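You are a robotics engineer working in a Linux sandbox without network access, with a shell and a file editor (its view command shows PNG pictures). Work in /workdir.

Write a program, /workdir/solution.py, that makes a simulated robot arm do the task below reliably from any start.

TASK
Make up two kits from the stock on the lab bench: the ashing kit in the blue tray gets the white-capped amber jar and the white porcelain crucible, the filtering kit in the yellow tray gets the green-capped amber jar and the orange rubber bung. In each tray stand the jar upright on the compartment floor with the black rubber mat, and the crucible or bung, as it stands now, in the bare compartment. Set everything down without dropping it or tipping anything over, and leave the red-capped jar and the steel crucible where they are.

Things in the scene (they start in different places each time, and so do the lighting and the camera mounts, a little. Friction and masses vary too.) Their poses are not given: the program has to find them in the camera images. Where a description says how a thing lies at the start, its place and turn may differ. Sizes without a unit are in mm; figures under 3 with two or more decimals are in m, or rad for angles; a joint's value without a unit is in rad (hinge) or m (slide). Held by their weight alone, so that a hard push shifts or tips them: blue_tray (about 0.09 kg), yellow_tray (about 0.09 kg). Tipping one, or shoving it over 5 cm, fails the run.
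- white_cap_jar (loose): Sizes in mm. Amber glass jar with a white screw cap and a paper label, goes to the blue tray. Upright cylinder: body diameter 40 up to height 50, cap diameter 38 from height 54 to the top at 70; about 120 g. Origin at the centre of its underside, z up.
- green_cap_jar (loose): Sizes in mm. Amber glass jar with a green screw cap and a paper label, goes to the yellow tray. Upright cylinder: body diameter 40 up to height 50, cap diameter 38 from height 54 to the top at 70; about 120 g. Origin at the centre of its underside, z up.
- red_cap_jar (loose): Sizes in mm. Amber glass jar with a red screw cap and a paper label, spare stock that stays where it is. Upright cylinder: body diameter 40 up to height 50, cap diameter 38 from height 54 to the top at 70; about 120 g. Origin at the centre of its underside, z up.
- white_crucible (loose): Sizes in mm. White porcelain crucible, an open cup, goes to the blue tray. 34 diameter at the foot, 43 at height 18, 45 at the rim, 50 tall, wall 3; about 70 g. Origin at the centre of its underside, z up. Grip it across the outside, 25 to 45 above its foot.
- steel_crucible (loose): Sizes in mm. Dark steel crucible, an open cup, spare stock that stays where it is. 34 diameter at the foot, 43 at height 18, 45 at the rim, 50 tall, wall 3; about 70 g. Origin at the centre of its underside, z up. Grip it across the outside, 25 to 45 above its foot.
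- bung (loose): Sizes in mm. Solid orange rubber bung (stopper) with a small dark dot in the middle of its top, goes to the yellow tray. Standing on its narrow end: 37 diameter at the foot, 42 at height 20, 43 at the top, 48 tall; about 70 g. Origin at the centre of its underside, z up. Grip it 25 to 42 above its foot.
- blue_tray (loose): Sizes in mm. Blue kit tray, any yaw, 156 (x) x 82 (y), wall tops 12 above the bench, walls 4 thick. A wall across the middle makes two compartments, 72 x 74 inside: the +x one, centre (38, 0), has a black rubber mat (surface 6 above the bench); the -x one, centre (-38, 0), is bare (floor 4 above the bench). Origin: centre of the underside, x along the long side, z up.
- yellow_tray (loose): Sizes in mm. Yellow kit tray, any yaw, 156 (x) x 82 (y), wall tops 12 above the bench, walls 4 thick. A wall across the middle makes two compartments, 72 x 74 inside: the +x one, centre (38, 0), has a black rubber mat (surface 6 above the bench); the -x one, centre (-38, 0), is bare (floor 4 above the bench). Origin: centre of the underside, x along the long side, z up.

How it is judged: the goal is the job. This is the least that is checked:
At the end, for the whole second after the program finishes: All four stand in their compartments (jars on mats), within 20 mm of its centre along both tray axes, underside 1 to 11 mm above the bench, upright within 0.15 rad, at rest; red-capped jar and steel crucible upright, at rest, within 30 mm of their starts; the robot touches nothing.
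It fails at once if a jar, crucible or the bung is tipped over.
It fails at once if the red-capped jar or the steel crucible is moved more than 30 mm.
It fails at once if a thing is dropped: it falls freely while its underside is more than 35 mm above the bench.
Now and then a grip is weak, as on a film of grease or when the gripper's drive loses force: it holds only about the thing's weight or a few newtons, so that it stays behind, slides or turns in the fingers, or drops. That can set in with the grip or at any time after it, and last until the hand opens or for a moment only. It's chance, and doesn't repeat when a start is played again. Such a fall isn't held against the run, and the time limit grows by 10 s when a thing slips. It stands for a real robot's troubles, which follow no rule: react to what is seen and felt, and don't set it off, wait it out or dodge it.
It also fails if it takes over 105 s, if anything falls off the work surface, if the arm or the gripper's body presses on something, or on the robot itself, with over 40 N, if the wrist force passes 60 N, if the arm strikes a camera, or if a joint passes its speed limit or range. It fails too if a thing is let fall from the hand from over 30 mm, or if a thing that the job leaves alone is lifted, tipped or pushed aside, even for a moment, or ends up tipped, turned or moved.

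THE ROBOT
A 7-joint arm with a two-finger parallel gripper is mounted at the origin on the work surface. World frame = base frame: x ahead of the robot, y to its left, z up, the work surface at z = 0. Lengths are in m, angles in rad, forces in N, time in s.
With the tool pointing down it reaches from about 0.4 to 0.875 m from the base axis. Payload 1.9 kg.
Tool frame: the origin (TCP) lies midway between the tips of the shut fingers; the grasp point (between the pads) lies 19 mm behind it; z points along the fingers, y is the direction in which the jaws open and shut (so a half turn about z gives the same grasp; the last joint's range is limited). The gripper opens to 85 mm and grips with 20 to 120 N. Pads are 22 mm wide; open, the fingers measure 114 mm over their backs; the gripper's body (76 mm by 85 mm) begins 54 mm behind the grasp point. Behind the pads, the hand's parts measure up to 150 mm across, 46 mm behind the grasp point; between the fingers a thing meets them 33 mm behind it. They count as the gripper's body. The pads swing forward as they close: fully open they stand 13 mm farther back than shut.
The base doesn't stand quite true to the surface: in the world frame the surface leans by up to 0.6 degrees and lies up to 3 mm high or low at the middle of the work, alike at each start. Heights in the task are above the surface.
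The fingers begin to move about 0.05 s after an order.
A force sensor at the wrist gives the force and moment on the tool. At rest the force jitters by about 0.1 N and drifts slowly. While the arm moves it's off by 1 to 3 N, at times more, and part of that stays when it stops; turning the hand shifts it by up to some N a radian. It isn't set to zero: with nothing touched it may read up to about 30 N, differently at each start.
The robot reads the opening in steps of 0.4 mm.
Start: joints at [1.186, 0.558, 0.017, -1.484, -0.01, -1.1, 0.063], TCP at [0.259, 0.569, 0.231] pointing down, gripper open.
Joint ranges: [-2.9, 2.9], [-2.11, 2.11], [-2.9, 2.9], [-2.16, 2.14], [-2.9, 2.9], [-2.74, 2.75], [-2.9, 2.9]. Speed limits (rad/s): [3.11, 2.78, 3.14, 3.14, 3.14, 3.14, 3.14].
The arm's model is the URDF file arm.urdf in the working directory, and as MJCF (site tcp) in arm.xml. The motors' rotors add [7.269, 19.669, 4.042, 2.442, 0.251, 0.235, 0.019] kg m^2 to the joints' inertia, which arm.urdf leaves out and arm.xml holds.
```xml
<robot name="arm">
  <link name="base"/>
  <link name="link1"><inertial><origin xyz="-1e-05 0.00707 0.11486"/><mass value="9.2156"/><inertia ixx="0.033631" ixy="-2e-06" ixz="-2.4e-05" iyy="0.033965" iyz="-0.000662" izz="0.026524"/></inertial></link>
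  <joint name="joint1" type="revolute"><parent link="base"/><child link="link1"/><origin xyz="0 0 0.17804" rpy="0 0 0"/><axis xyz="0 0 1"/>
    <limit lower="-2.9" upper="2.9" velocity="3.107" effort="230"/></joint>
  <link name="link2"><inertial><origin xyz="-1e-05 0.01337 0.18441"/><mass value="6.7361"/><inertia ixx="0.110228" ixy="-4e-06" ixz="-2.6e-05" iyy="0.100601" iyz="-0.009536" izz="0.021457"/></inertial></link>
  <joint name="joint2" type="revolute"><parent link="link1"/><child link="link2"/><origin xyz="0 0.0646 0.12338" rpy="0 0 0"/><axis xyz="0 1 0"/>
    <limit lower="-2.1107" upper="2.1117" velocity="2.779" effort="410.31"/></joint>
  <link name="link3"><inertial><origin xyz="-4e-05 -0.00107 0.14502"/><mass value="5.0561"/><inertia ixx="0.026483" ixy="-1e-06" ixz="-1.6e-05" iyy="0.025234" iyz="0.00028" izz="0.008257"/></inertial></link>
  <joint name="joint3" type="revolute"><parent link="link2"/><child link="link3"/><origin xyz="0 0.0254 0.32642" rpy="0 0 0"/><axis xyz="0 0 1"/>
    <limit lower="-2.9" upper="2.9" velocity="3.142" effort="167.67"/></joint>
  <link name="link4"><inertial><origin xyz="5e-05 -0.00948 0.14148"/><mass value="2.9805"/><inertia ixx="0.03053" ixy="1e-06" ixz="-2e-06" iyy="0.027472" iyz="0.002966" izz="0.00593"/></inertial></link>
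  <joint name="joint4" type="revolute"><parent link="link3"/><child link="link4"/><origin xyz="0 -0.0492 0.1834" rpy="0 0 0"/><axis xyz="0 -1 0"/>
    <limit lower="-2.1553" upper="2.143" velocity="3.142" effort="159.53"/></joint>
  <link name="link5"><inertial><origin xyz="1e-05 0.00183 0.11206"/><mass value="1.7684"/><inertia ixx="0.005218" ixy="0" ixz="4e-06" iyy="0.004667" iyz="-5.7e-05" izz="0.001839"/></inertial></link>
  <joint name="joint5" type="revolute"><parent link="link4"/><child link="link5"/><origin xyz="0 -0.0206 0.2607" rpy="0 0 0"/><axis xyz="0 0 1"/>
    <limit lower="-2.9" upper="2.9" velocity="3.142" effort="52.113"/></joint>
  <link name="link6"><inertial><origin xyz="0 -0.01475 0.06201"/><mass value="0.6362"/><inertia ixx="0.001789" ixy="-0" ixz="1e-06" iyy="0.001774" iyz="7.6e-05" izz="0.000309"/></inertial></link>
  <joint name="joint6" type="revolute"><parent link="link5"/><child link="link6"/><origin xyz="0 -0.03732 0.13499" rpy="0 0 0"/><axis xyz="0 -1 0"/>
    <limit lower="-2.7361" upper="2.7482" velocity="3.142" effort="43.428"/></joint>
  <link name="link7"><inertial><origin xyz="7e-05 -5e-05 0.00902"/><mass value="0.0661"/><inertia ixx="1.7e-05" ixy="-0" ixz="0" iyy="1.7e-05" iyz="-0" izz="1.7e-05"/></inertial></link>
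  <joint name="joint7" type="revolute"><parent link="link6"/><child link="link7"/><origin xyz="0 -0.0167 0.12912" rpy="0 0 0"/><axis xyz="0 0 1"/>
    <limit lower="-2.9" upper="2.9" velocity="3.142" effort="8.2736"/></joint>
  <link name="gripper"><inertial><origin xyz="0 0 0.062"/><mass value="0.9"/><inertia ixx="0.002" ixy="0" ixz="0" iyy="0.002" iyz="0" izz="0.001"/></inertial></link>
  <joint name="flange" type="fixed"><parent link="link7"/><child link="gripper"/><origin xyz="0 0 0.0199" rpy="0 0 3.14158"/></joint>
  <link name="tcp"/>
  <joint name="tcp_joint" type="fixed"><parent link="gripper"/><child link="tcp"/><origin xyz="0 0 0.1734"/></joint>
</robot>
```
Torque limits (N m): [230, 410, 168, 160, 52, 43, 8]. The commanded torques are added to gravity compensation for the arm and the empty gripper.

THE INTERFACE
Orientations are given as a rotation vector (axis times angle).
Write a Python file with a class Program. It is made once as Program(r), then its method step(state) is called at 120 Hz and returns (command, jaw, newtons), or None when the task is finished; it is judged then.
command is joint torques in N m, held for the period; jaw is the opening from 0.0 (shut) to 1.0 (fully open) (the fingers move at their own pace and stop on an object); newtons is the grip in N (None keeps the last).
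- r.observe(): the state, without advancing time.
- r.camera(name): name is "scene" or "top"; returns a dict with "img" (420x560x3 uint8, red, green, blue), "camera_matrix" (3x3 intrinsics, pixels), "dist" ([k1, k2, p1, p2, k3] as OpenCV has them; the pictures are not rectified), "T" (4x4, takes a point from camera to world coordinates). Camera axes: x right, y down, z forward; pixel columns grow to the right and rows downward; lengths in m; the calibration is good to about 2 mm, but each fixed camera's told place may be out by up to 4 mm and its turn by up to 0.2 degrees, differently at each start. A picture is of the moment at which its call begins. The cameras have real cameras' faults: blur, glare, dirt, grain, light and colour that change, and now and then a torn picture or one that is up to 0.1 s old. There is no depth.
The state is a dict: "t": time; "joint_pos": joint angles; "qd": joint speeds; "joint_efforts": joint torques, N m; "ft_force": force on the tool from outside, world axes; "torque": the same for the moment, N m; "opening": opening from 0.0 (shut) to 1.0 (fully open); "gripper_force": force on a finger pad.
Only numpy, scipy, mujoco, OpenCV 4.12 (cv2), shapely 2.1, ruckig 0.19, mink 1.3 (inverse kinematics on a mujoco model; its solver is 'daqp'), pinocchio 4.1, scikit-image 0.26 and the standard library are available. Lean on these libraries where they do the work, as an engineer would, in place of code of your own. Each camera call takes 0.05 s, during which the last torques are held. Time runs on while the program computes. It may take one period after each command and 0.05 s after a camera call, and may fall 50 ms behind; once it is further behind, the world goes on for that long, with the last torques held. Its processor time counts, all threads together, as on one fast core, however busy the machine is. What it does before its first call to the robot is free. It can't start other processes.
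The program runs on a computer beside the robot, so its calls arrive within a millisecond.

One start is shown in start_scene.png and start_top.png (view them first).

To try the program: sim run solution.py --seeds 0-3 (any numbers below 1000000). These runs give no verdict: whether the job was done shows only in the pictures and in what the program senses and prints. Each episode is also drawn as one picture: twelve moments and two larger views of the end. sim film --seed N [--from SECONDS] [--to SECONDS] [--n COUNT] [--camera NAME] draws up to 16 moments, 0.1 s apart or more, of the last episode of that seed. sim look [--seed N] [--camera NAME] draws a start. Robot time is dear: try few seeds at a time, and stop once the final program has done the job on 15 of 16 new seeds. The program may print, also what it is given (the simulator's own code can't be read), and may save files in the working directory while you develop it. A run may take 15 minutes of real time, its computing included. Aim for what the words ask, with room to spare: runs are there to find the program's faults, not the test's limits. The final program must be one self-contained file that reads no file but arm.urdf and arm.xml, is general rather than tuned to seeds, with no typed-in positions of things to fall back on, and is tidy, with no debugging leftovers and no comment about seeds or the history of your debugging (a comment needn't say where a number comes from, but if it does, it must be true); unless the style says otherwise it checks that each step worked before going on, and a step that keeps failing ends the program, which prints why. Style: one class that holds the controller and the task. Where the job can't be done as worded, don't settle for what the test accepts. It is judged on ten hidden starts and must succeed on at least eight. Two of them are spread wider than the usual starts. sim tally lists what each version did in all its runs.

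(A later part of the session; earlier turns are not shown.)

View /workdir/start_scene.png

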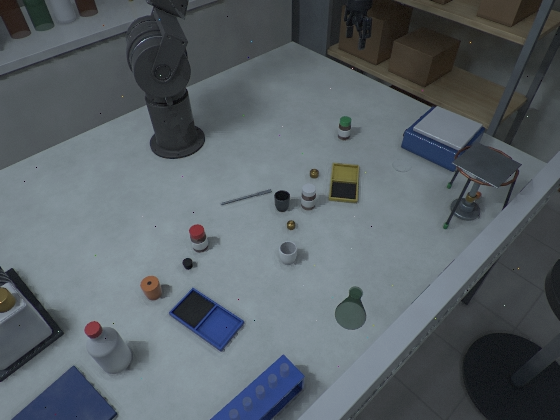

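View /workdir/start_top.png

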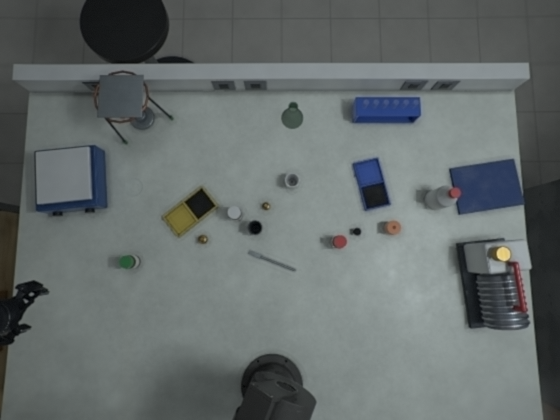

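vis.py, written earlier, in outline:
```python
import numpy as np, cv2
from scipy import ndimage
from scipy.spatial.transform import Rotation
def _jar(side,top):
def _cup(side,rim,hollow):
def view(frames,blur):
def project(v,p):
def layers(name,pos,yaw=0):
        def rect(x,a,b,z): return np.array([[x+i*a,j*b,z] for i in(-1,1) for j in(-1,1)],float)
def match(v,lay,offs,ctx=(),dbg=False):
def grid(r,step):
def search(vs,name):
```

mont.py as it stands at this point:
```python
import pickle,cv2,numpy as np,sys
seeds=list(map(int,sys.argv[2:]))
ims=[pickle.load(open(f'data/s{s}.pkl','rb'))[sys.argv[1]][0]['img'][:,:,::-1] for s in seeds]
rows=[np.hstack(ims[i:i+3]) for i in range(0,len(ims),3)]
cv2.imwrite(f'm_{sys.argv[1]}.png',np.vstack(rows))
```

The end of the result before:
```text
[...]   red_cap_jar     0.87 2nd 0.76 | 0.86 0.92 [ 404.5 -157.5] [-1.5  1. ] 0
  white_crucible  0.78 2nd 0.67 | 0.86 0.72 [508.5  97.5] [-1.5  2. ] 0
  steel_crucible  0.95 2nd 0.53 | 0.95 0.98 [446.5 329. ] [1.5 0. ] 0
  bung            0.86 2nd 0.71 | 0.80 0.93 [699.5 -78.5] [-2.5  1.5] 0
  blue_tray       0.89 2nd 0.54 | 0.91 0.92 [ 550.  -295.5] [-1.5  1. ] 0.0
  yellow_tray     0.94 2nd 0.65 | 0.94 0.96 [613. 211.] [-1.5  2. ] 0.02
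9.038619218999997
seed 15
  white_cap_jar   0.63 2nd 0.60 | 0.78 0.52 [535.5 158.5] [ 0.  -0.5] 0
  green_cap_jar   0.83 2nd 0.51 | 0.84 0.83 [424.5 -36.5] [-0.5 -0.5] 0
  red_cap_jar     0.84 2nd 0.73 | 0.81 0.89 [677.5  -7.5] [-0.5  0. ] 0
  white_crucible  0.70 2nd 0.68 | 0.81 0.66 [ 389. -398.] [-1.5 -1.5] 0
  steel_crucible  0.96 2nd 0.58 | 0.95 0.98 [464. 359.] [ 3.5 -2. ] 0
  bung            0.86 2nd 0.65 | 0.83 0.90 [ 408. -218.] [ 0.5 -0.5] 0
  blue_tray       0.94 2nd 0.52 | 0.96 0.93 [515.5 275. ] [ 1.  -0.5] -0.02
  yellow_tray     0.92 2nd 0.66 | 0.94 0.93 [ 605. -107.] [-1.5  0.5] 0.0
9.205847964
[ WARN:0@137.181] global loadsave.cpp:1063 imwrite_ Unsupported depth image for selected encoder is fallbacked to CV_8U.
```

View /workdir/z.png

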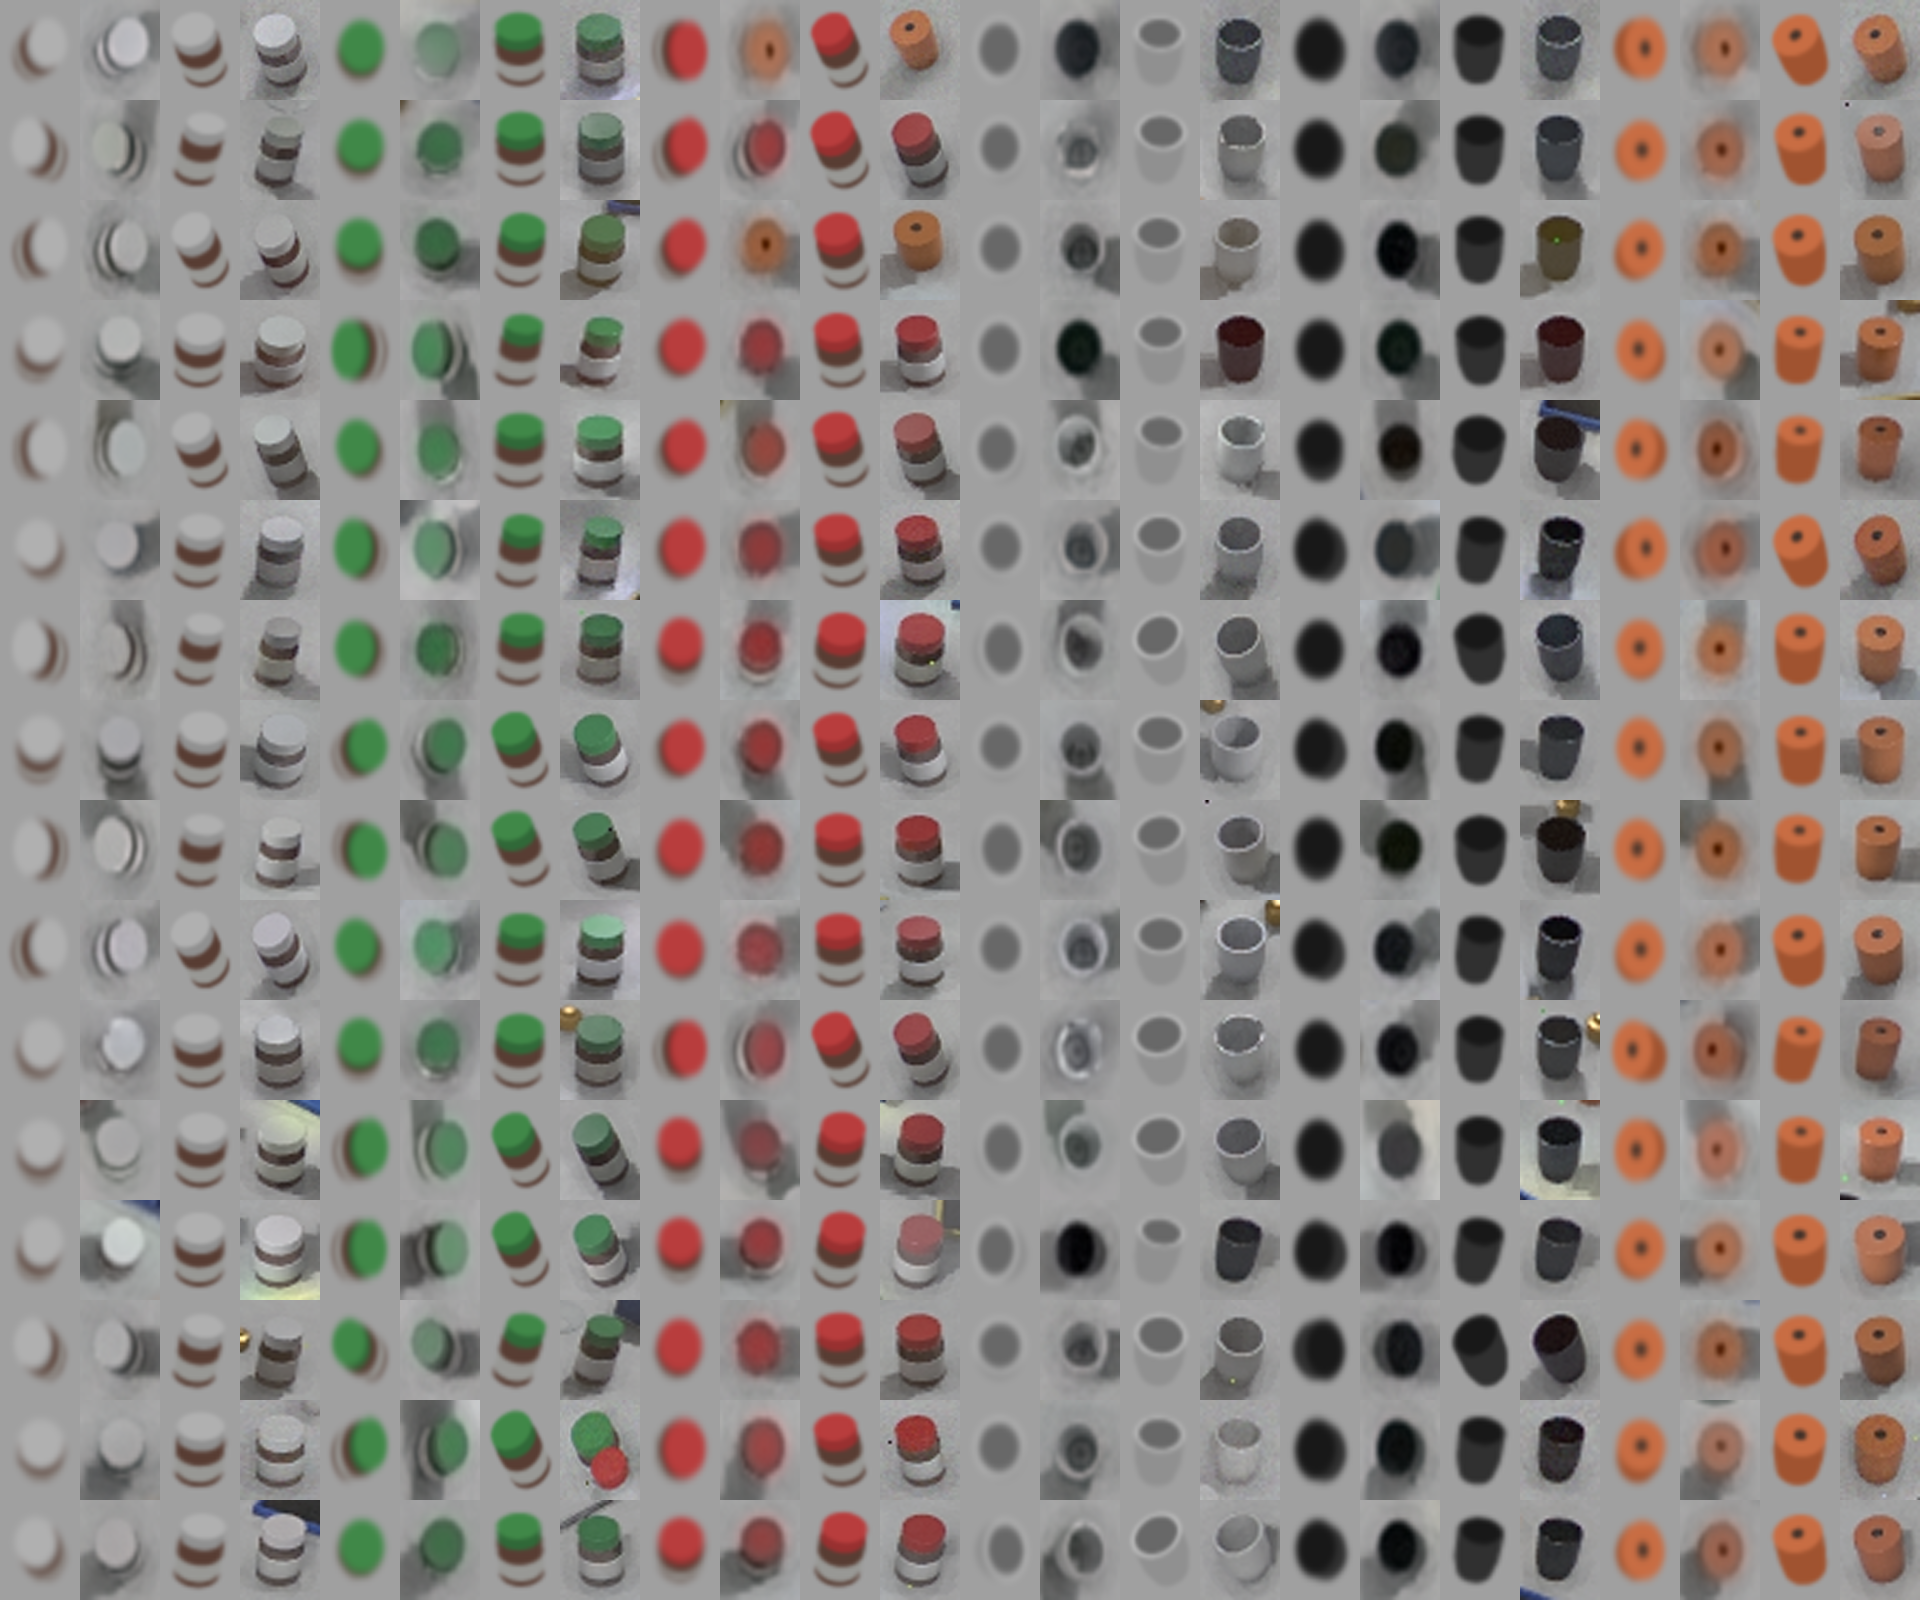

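```bash
cd /workdir; cat > fit.py <<'E'
import vis,pickle,numpy as np,cv2
from vis import *
np.set_printoptions(precision=2,suppress=True,linewidth=200)
allr=pickle.load(open('allr.pkl','rb'))
V={}
for s in range(16):
    d=pickle.load(open(f'data/s{s}.pkl','rb')); V[s]=[view(d['top'],1.),view(d['scene'],.6)]
bad={(0,'red_cap_jar'),(2,'red_cap_jar'),(0,'white_crucible'),(3,'white_crucible'),(12,'white_crucible'),(0,'blue_tray'),(14,'green_cap_jar')}
for name in list(SHAPES)+list(TRAYS):
  print(name)
  for c in (0,1):
    X=[];Y=[]
    for s in range(16):
        if (s,name) in bad: continue
        _,p,a=allr[s,name][c]; l=layers(name,p,a); cols=[]
        for k in range(len(l)):
            t,im=match(V[s][c],[(q,(2.,2.,2.) if j==k else (1.,1.,1.)) for j,(q,_) in enumerate(l)],np.zeros((1,3)),dbg=True)
            cols.append(t[...,0].ravel()-1)
        X.append(np.array(cols).T);Y.append(im.reshape(-1,3)-1)
    X=np.vstack(X);Y=np.vstack(Y)
    print('  ',c,' '.join(f'{w+1}({n:.0f})' for w,n in zip(np.linalg.solve(X.T@X+.5*np.eye(X.shape[1]),X.T@Y),X.sum(0)/15)))
offs,n=grid(.006,.0005)
for a in (3,5,7,9):
  o=[]
  for b in (28,31,34,37,40):
    SHAPES['white_cap_jar']=[(0,20,a,20,(.55,.48,.45),None),(a,20,b,20,(.85,.85,.85),None),(b,20,50,20,(.55,.48,.45),None),(50,20,54,17,(.55,.48,.45),None),(54,19,70,19,(.9,.9,.9),(1.1,1.1,1.1))]
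    o.append(np.mean([match(V[s][1],layers('white_cap_jar',allr[s,'white_cap_jar'][1][1]),offs).max() for s in range(16)]))
  print(a,np.array(o)*100)
for c in(0,1):
  for b in (.3,.5,.7,.9,1.2):
    for s in V: V[s][c]['blur']=b
    print(c,b,np.mean([match(V[s][c],layers(n,allr[s,n][c][1]),offs).max() for s in range(16) for n in('white_cap_jar','white_crucible')]))
E
python fit.py; python mont.py top 0 10 11 12 13 14; python mont.py scene 0 10 11 12 13 14; python -c "
import cv2,numpy as np
cv2.imwrite('z.png',np.vstack([cv2.imread('m_top.png'),cv2.imread('m_scene.png')]))"
```

View /workdir/z.png

```text
white_cap_jar
   0 [-0.39 -0.37 -0.41](9) [0.97 0.96 0.96](28) [0.77 0.74 0.73](20) [-0.63 -0.54 -0.55](13) [1.17 1.13 1.13](19) [1.08 1.08 1.09](142)
   1 [0.25 0.18 0.16](31) [0.8  0.8  0.78](99) [0.53 0.47 0.46](70) [0.53 0.48 0.46](24) [0.84 0.84 0.84](66) [1.11 1.11 1.12](140)
green_cap_jar
   0 [-0.47 -0.43 -0.49](7) [0.86 0.86 0.85](24) [0.7  0.7  0.66](17) [0.05 0.24 0.12](12) [0.49 0.51 0.46](16) [0.51 0.76 0.57](136)
   1 [0.24 0.16 0.15](28) [0.77 0.76 0.76](92) [0.54 0.49 0.47](65) [0.44 0.37 0.34](22) [0.42 0.59 0.44](61) [0.58 0.82 0.63](121)
red_cap_jar
   0 [-0.3  -0.36 -0.38](5) [1.01 0.98 0.97](17) [0.73 0.6  0.58](12) [-0.   -0.23 -0.23](10) [0.85 0.71 0.69](12) [0.82 0.41 0.41](125)
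   1 [0.23 0.15 0.14](28) [0.8  0.8  0.79](89) [0.56 0.51 0.5 ](63) [0.46 0.38 0.35](22) [0.71 0.39 0.39](59) [0.93 0.48 0.48](133)
white_crucible
   0 [0.31 0.32 0.31](0) [0.67 0.67 0.67](19) [1.15 1.14 1.16](44) [0.5  0.51 0.52](112)
   1 [0.57 0.56 0.56](32) [0.77 0.76 0.76](112) [1.11 1.11 1.13](46) [0.58 0.57 0.58](116)
steel_crucible
   0 [0.04 0.07 0.08](1) [0.4  0.4  0.39](28) [0.46 0.46 0.48](56) [0.12 0.14 0.13](141)
   1 [0.34 0.33 0.33](40) [0.38 0.37 0.38](125) [0.49 0.47 0.52](41) [0.21 0.18 0.18](104)
bung
   0 [0.43 0.23 0.15](5) [0.83 0.61 0.52](25) [0.95 0.64 0.5 ](168) [0.63 0.26 0.07](11)
   1 [0.64 0.44 0.36](59) [0.81 0.55 0.43](115) [1.03 0.67 0.49](155) [0.45 0.33 0.29](10)
blue_tray
   0 [0.18 0.26 0.48](37) [0.29 0.36 0.59](216) [0.22 0.24 0.27](550) [0.35 0.46 0.81](544)
   1 [0.36 0.39 0.55](164) [0.47 0.55 0.83](260) [0.37 0.36 0.34](656) [0.49 0.59 0.87](660)
yellow_tray
   0 [0.45 0.43 0.14](41) [0.92 0.86 0.6 ](230) [0.29 0.29 0.24](583) [0.99 0.92 0.51](579)
   1 [0.58 0.52 0.33](164) [1.03 0.98 0.68](265) [0.37 0.35 0.36](670) [0.97 0.92 0.6 ](677)
3 [75.07 76.95 78.77 80.01 80.26]
5 [77.29 79.17 80.98 82.14 82.21]
7 [79.02 80.87 82.7  83.87 83.92]
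9 [80.22 82.01 83.84 85.04 85.14]
0 0.3 0.76300335
0 0.5 0.792606
0 0.7 0.8072046
0 0.9 0.8074502
0 1.2 0.7973387
1 0.3 0.77748907
1 0.5 0.7888838
1 0.7 0.7885877
1 0.9 0.7808518
1 1.2 0.76319945
/workdir/vis.py:72: RuntimeWarning: invalid value encountered in divide
  sc=it/np.sqrt(ii*tt)*np.sqrt(2*np.sqrt(ii*tt)/(ii+tt))
```

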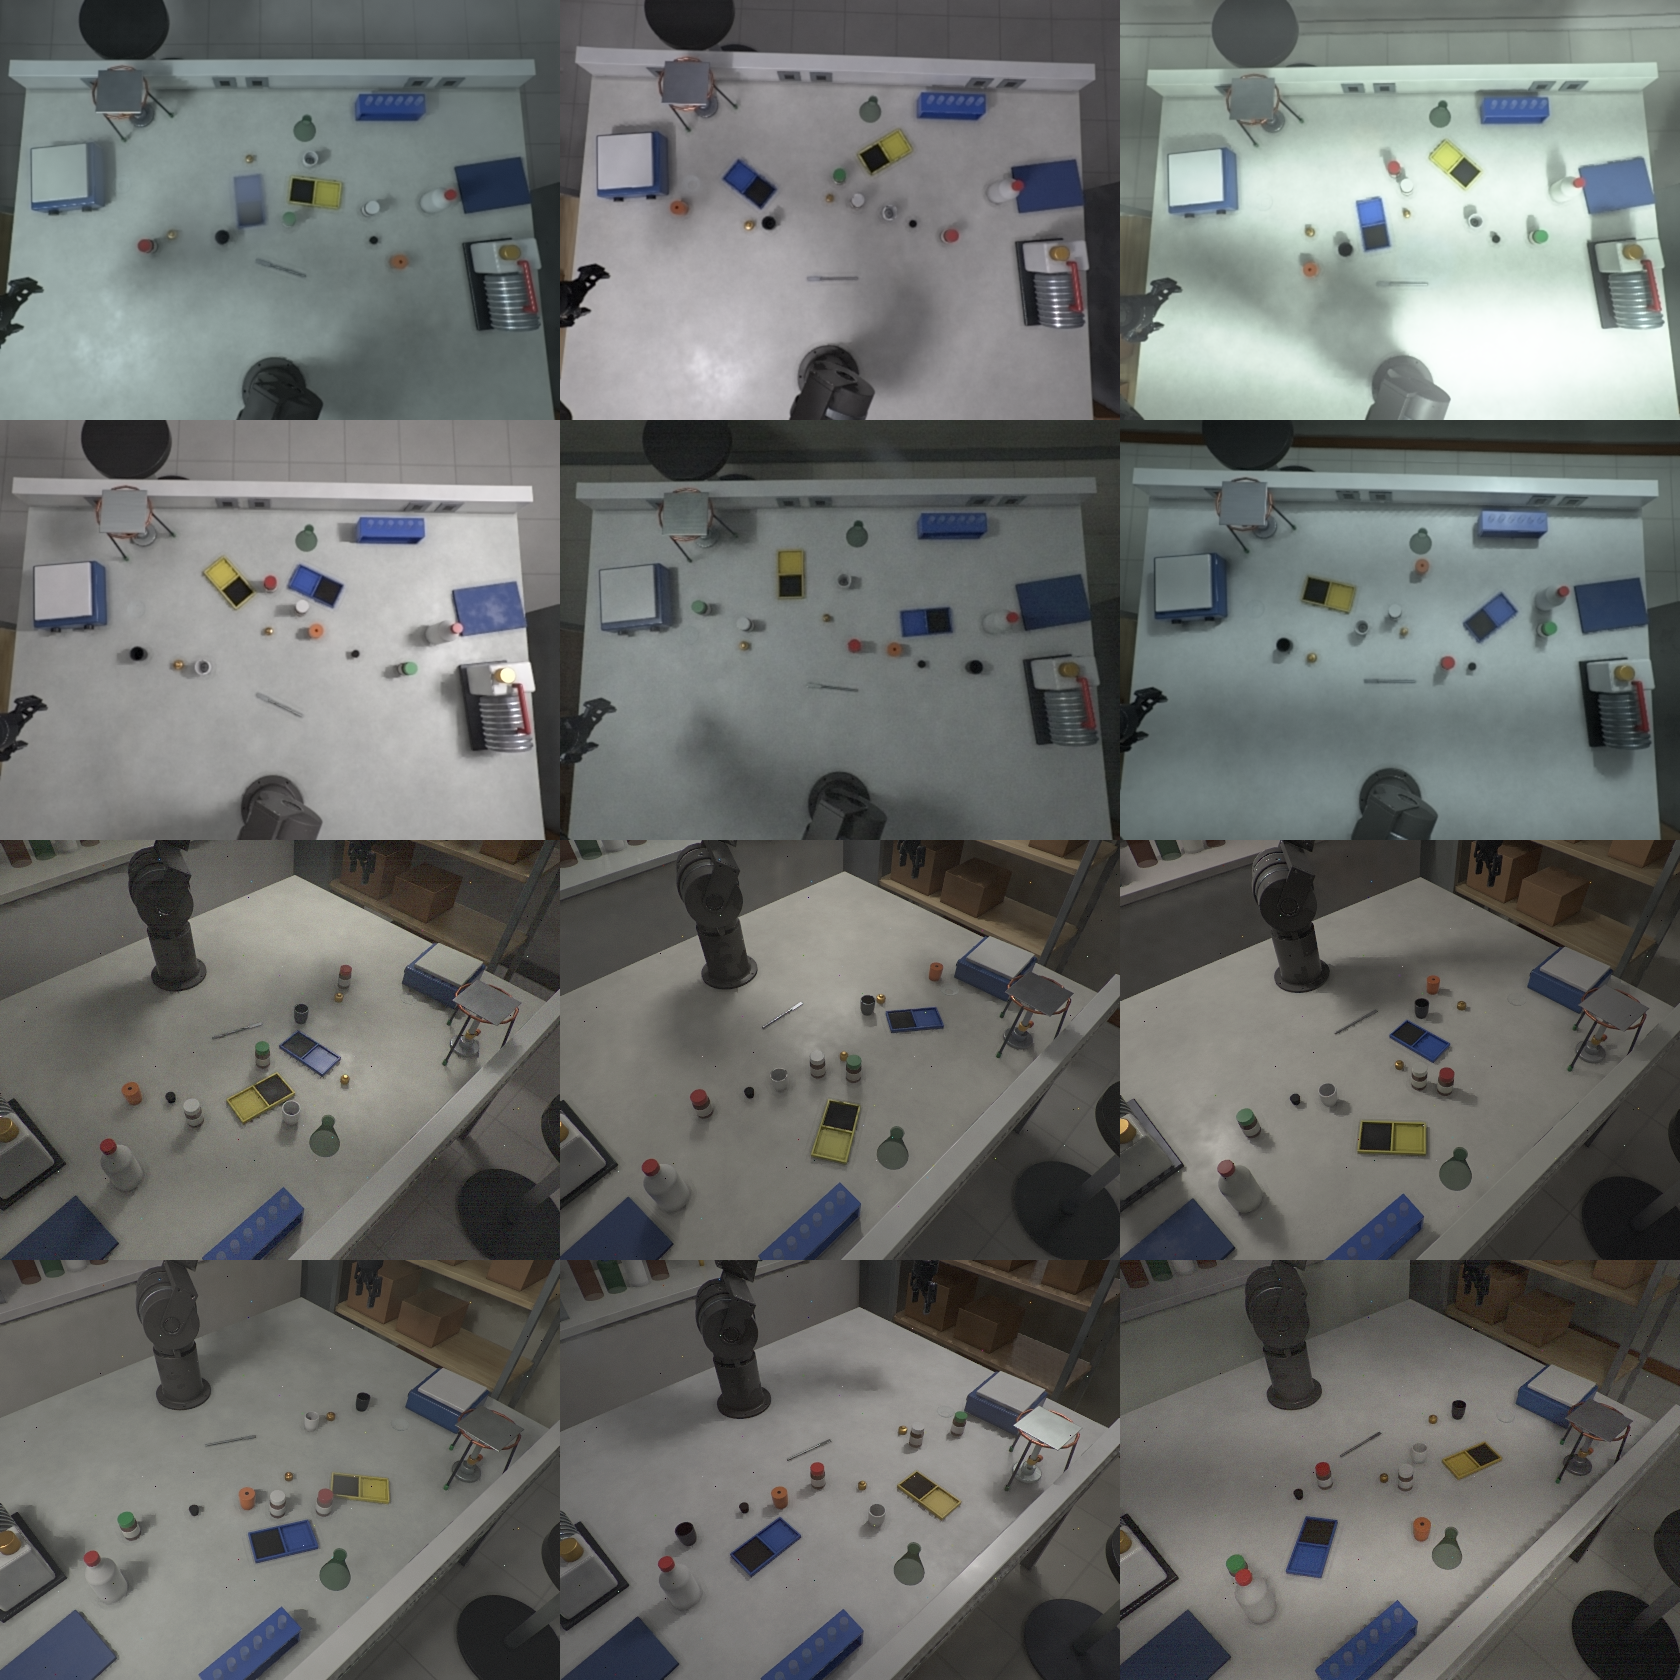

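```bash
cd /workdir; cat > reach.py <<'E'
import mujoco,numpy as np
from scipy.optimize import least_squares
np.set_printoptions(precision=2,suppress=True,linewidth=200)
m=mujoco.MjModel.from_xml_path('arm.xml');d=mujoco.MjData(m)
def fk(q):
    d.qpos[:]=q;mujoco.mj_kinematics(m,d);return d.site_xpos[0].copy(),d.site_xmat[0].reshape(3,3).copy()
print(fk([1.186,0.558,0.017,-1.484,-0.01,-1.1,0.063]))
for z in (.02,.2):
 for q3 in (-1.2,-.9,-.6,-.3,0,.3,.6,.9,1.2):
  for r in (.39,.41,.43,.6,.8):
    def f(x):
        q=np.r_[x[:2],q3,x[2:]];p,R=fk(q);return np.r_[p-[r,0,z],R[:2,2],R[0,1]]
    s=least_squares(f,[0,.5,-1.8,0,-.8,0])
    print(z,q3,r,s.x,'elbow',d.xpos[3],'%.0e'%s.cost) if r in(.41,.8) else None
E
python reach.py
cat > fitb.py <<'E'
from vis import *
import pickle
for s in (1,2,10,14):
    d=pickle.load(open(f'data/s{s}.pkl','rb')); vs=[view(d['top'],1.),view(d['scene'],.6)]
    P=[];
    for v in vs:
        r=v['ratio']; m=((r[...,0]-r[...,1])>.3).astype(np.uint8)
        n,l,st,c=cv2.connectedComponentsWithStats(m); P.append([c[i] for i in range(1,n) if 40<st[i,4]<400])
    for a in P[0]:
        for b in P[1]:
            X=cv2.triangulatePoints(vs[0]['P'],vs[1]['P'],a,b).ravel();X=X[:3]/X[3]
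            if np.linalg.norm(project(vs[0],X)-a)<3 and np.linalg.norm(project(vs[1],X)-b)<3: print(s,X.round(3))
E
python fitb.py
```

```text
(array([0.26, 0.57, 0.23]), array([[ 0.42,  0.91, -0.  ],
       [ 0.91, -0.42, -0.  ],
       [-0.  , -0.  , -1.  ]]))
0.02 -1.2 0.41 [ 0.69  1.27 -1.95  1.41 -1.13 -1.17] elbow [0.18 0.27 0.4 ] 6e-21
0.02 -1.2 0.8 [ 0.29  1.48 -0.74  1.23 -1.39 -0.41] elbow [0.29 0.18 0.33] 6e-24
0.02 -0.9 0.41 [ 0.61  1.01 -1.98  1.18 -0.8  -1.01] elbow [0.18 0.23 0.47] 8e-23
0.02 -0.9 0.8 [ 0.27  1.37 -0.77  0.93 -1.28 -0.33] elbow [0.28 0.17 0.37] 1e-25
0.02 -0.6 0.41 [ 0.47  0.82 -2.03  0.89 -0.56 -0.77] elbow [0.17 0.19 0.52] 8e-19
0.02 -0.6 0.8 [ 0.23  1.27 -0.82  0.62 -1.19 -0.24] elbow [0.28 0.16 0.4 ] 4e-18
0.02 -0.3 0.41 [ 0.29  0.69 -2.12  0.51 -0.4  -0.41] elbow [0.17 0.15 0.55] 2e-28
0.02 -0.3 0.8 [ 0.15  1.17 -0.89  0.31 -1.11 -0.11] elbow [0.28 0.13 0.43] 1e-23
0.02 0 0.41 [ 0.08  0.61 -2.23  0.   -0.3   0.08] elbow [0.18 0.11 0.57] 3e-19
0.02 0 0.8 [ 0.04  1.1  -0.98 -0.   -1.06  0.04] elbow [0.29 0.1  0.45] 8e-30
0.02 0.3 0.41 [-0.17  0.56 -2.36 -0.59 -0.29  0.66] elbow [0.19 0.06 0.58] 2e-20
0.02 0.3 0.8 [-0.09  1.05 -1.08 -0.3  -1.05  0.21] elbow [0.29 0.06 0.46] 1e-29
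0.02 0.6 0.41 [-0.43  0.56 -2.45 -0.98 -0.37  1.05] elbow [0.2  0.01 0.58] 2e-19
0.02 0.6 0.8 [-0.25  1.04 -1.17 -0.58 -1.09  0.38] elbow [0.3  0.02 0.47] 3e-26
0.02 0.9 0.41 [-0.65  0.61 -2.5  -1.16 -0.52  1.25] elbow [ 0.2  -0.04  0.57] 4e-22
0.02 0.9 0.8 [-0.4   1.08 -1.25 -0.84 -1.18  0.54] elbow [ 0.3  -0.03  0.45] 8e-23
0.02 1.2 0.41 [-0.84  0.72 -2.54 -1.22 -0.72  1.37] elbow [ 0.21 -0.1   0.55] 3e-29
0.02 1.2 0.8 [-0.53  1.18 -1.31 -1.09 -1.34  0.66] elbow [ 0.31 -0.07  0.42] 8e-31
0.2 -1.2 0.41 [ 0.79  0.82 -1.85  0.86 -1.11 -0.74] elbow [0.1  0.23 0.52] 9e-25
0.2 -1.2 0.8 [ 0.24  1.28 -0.61  1.11 -1.61 -0.32] elbow [0.28 0.16 0.39] 5e-21
0.2 -0.9 0.41 [ 0.71  0.58 -1.9   0.57 -0.94 -0.46] elbow [0.08 0.19 0.57] 5e-23
0.2 -0.9 0.8 [ 0.23  1.19 -0.64  0.82 -1.53 -0.25] elbow [0.27 0.16 0.42] 6e-25
0.2 -0.6 0.41 [ 0.55  0.42 -1.96  0.31 -0.85 -0.22] elbow [0.07 0.15 0.6 ] 1e-18
0.2 -0.6 0.8 [ 0.2   1.1  -0.68  0.53 -1.46 -0.17] elbow [0.27 0.15 0.45] 2e-17
0.2 -0.3 0.41 [ 0.33  0.32 -2.02  0.13 -0.82 -0.04] elbow [0.07 0.12 0.61] 2e-21
0.2 -0.3 0.8 [ 0.14  1.01 -0.75  0.26 -1.4  -0.07] elbow [0.26 0.13 0.47] 6e-24
0.2 0 0.41 [ 0.08  0.24 -2.09 -0.   -0.81  0.08] elbow [0.07 0.1  0.62] 8e-27
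0.2 0 0.8 [ 0.04  0.94 -0.83  0.   -1.37  0.04] elbow [0.26 0.1  0.49] 3e-17
0.2 0.3 0.41 [-0.17  0.19 -2.16 -0.08 -0.8   0.18] elbow [0.08 0.08 0.62] 2e-23
0.2 0.3 0.8 [-0.08  0.89 -0.92 -0.24 -1.36  0.16] elbow [0.26 0.07 0.51] 3e-29
0.2 0.6 0.41 [-0.42  0.16 -2.22 -0.12 -0.8   0.26] elbow [0.08 0.06 0.62] 5e-17
0.2 0.6 0.8 [-0.22  0.87 -1.01 -0.46 -1.38  0.29] elbow [0.26 0.03 0.51] 5e-24
0.2 0.9 0.41 [-0.67  0.13 -2.27 -0.15 -0.8   0.33] elbow [0.09 0.04 0.62] 4e-25
0.2 0.9 0.8 [-0.36  0.89 -1.09 -0.66 -1.43  0.42] elbow [ 0.27 -0.01  0.51] 3e-20
0.2 1.2 0.41 [-0.91  0.12 -2.31 -0.16 -0.79  0.4 ] elbow [0.1  0.02 0.63] 3e-23
0.2 1.2 0.8 [-0.49  0.96 -1.16 -0.87 -1.53  0.54] elbow [ 0.28 -0.05  0.49] 7e-30
1 [ 0.557 -0.492  0.143]
1 [ 0.475 -0.37   0.06 ]
2 [ 0.538 -0.507  0.155]
2 [ 0.521 -0.202  0.052]
2 [0.447 0.377 0.074]
10 [ 0.572 -0.515  0.15 ]
10 [0.497 0.469 0.046]
10 [ 0.431 -0.353  0.067]
14 [ 0.608 -0.467  0.148]
14 [ 0.406 -0.158  0.064]
```

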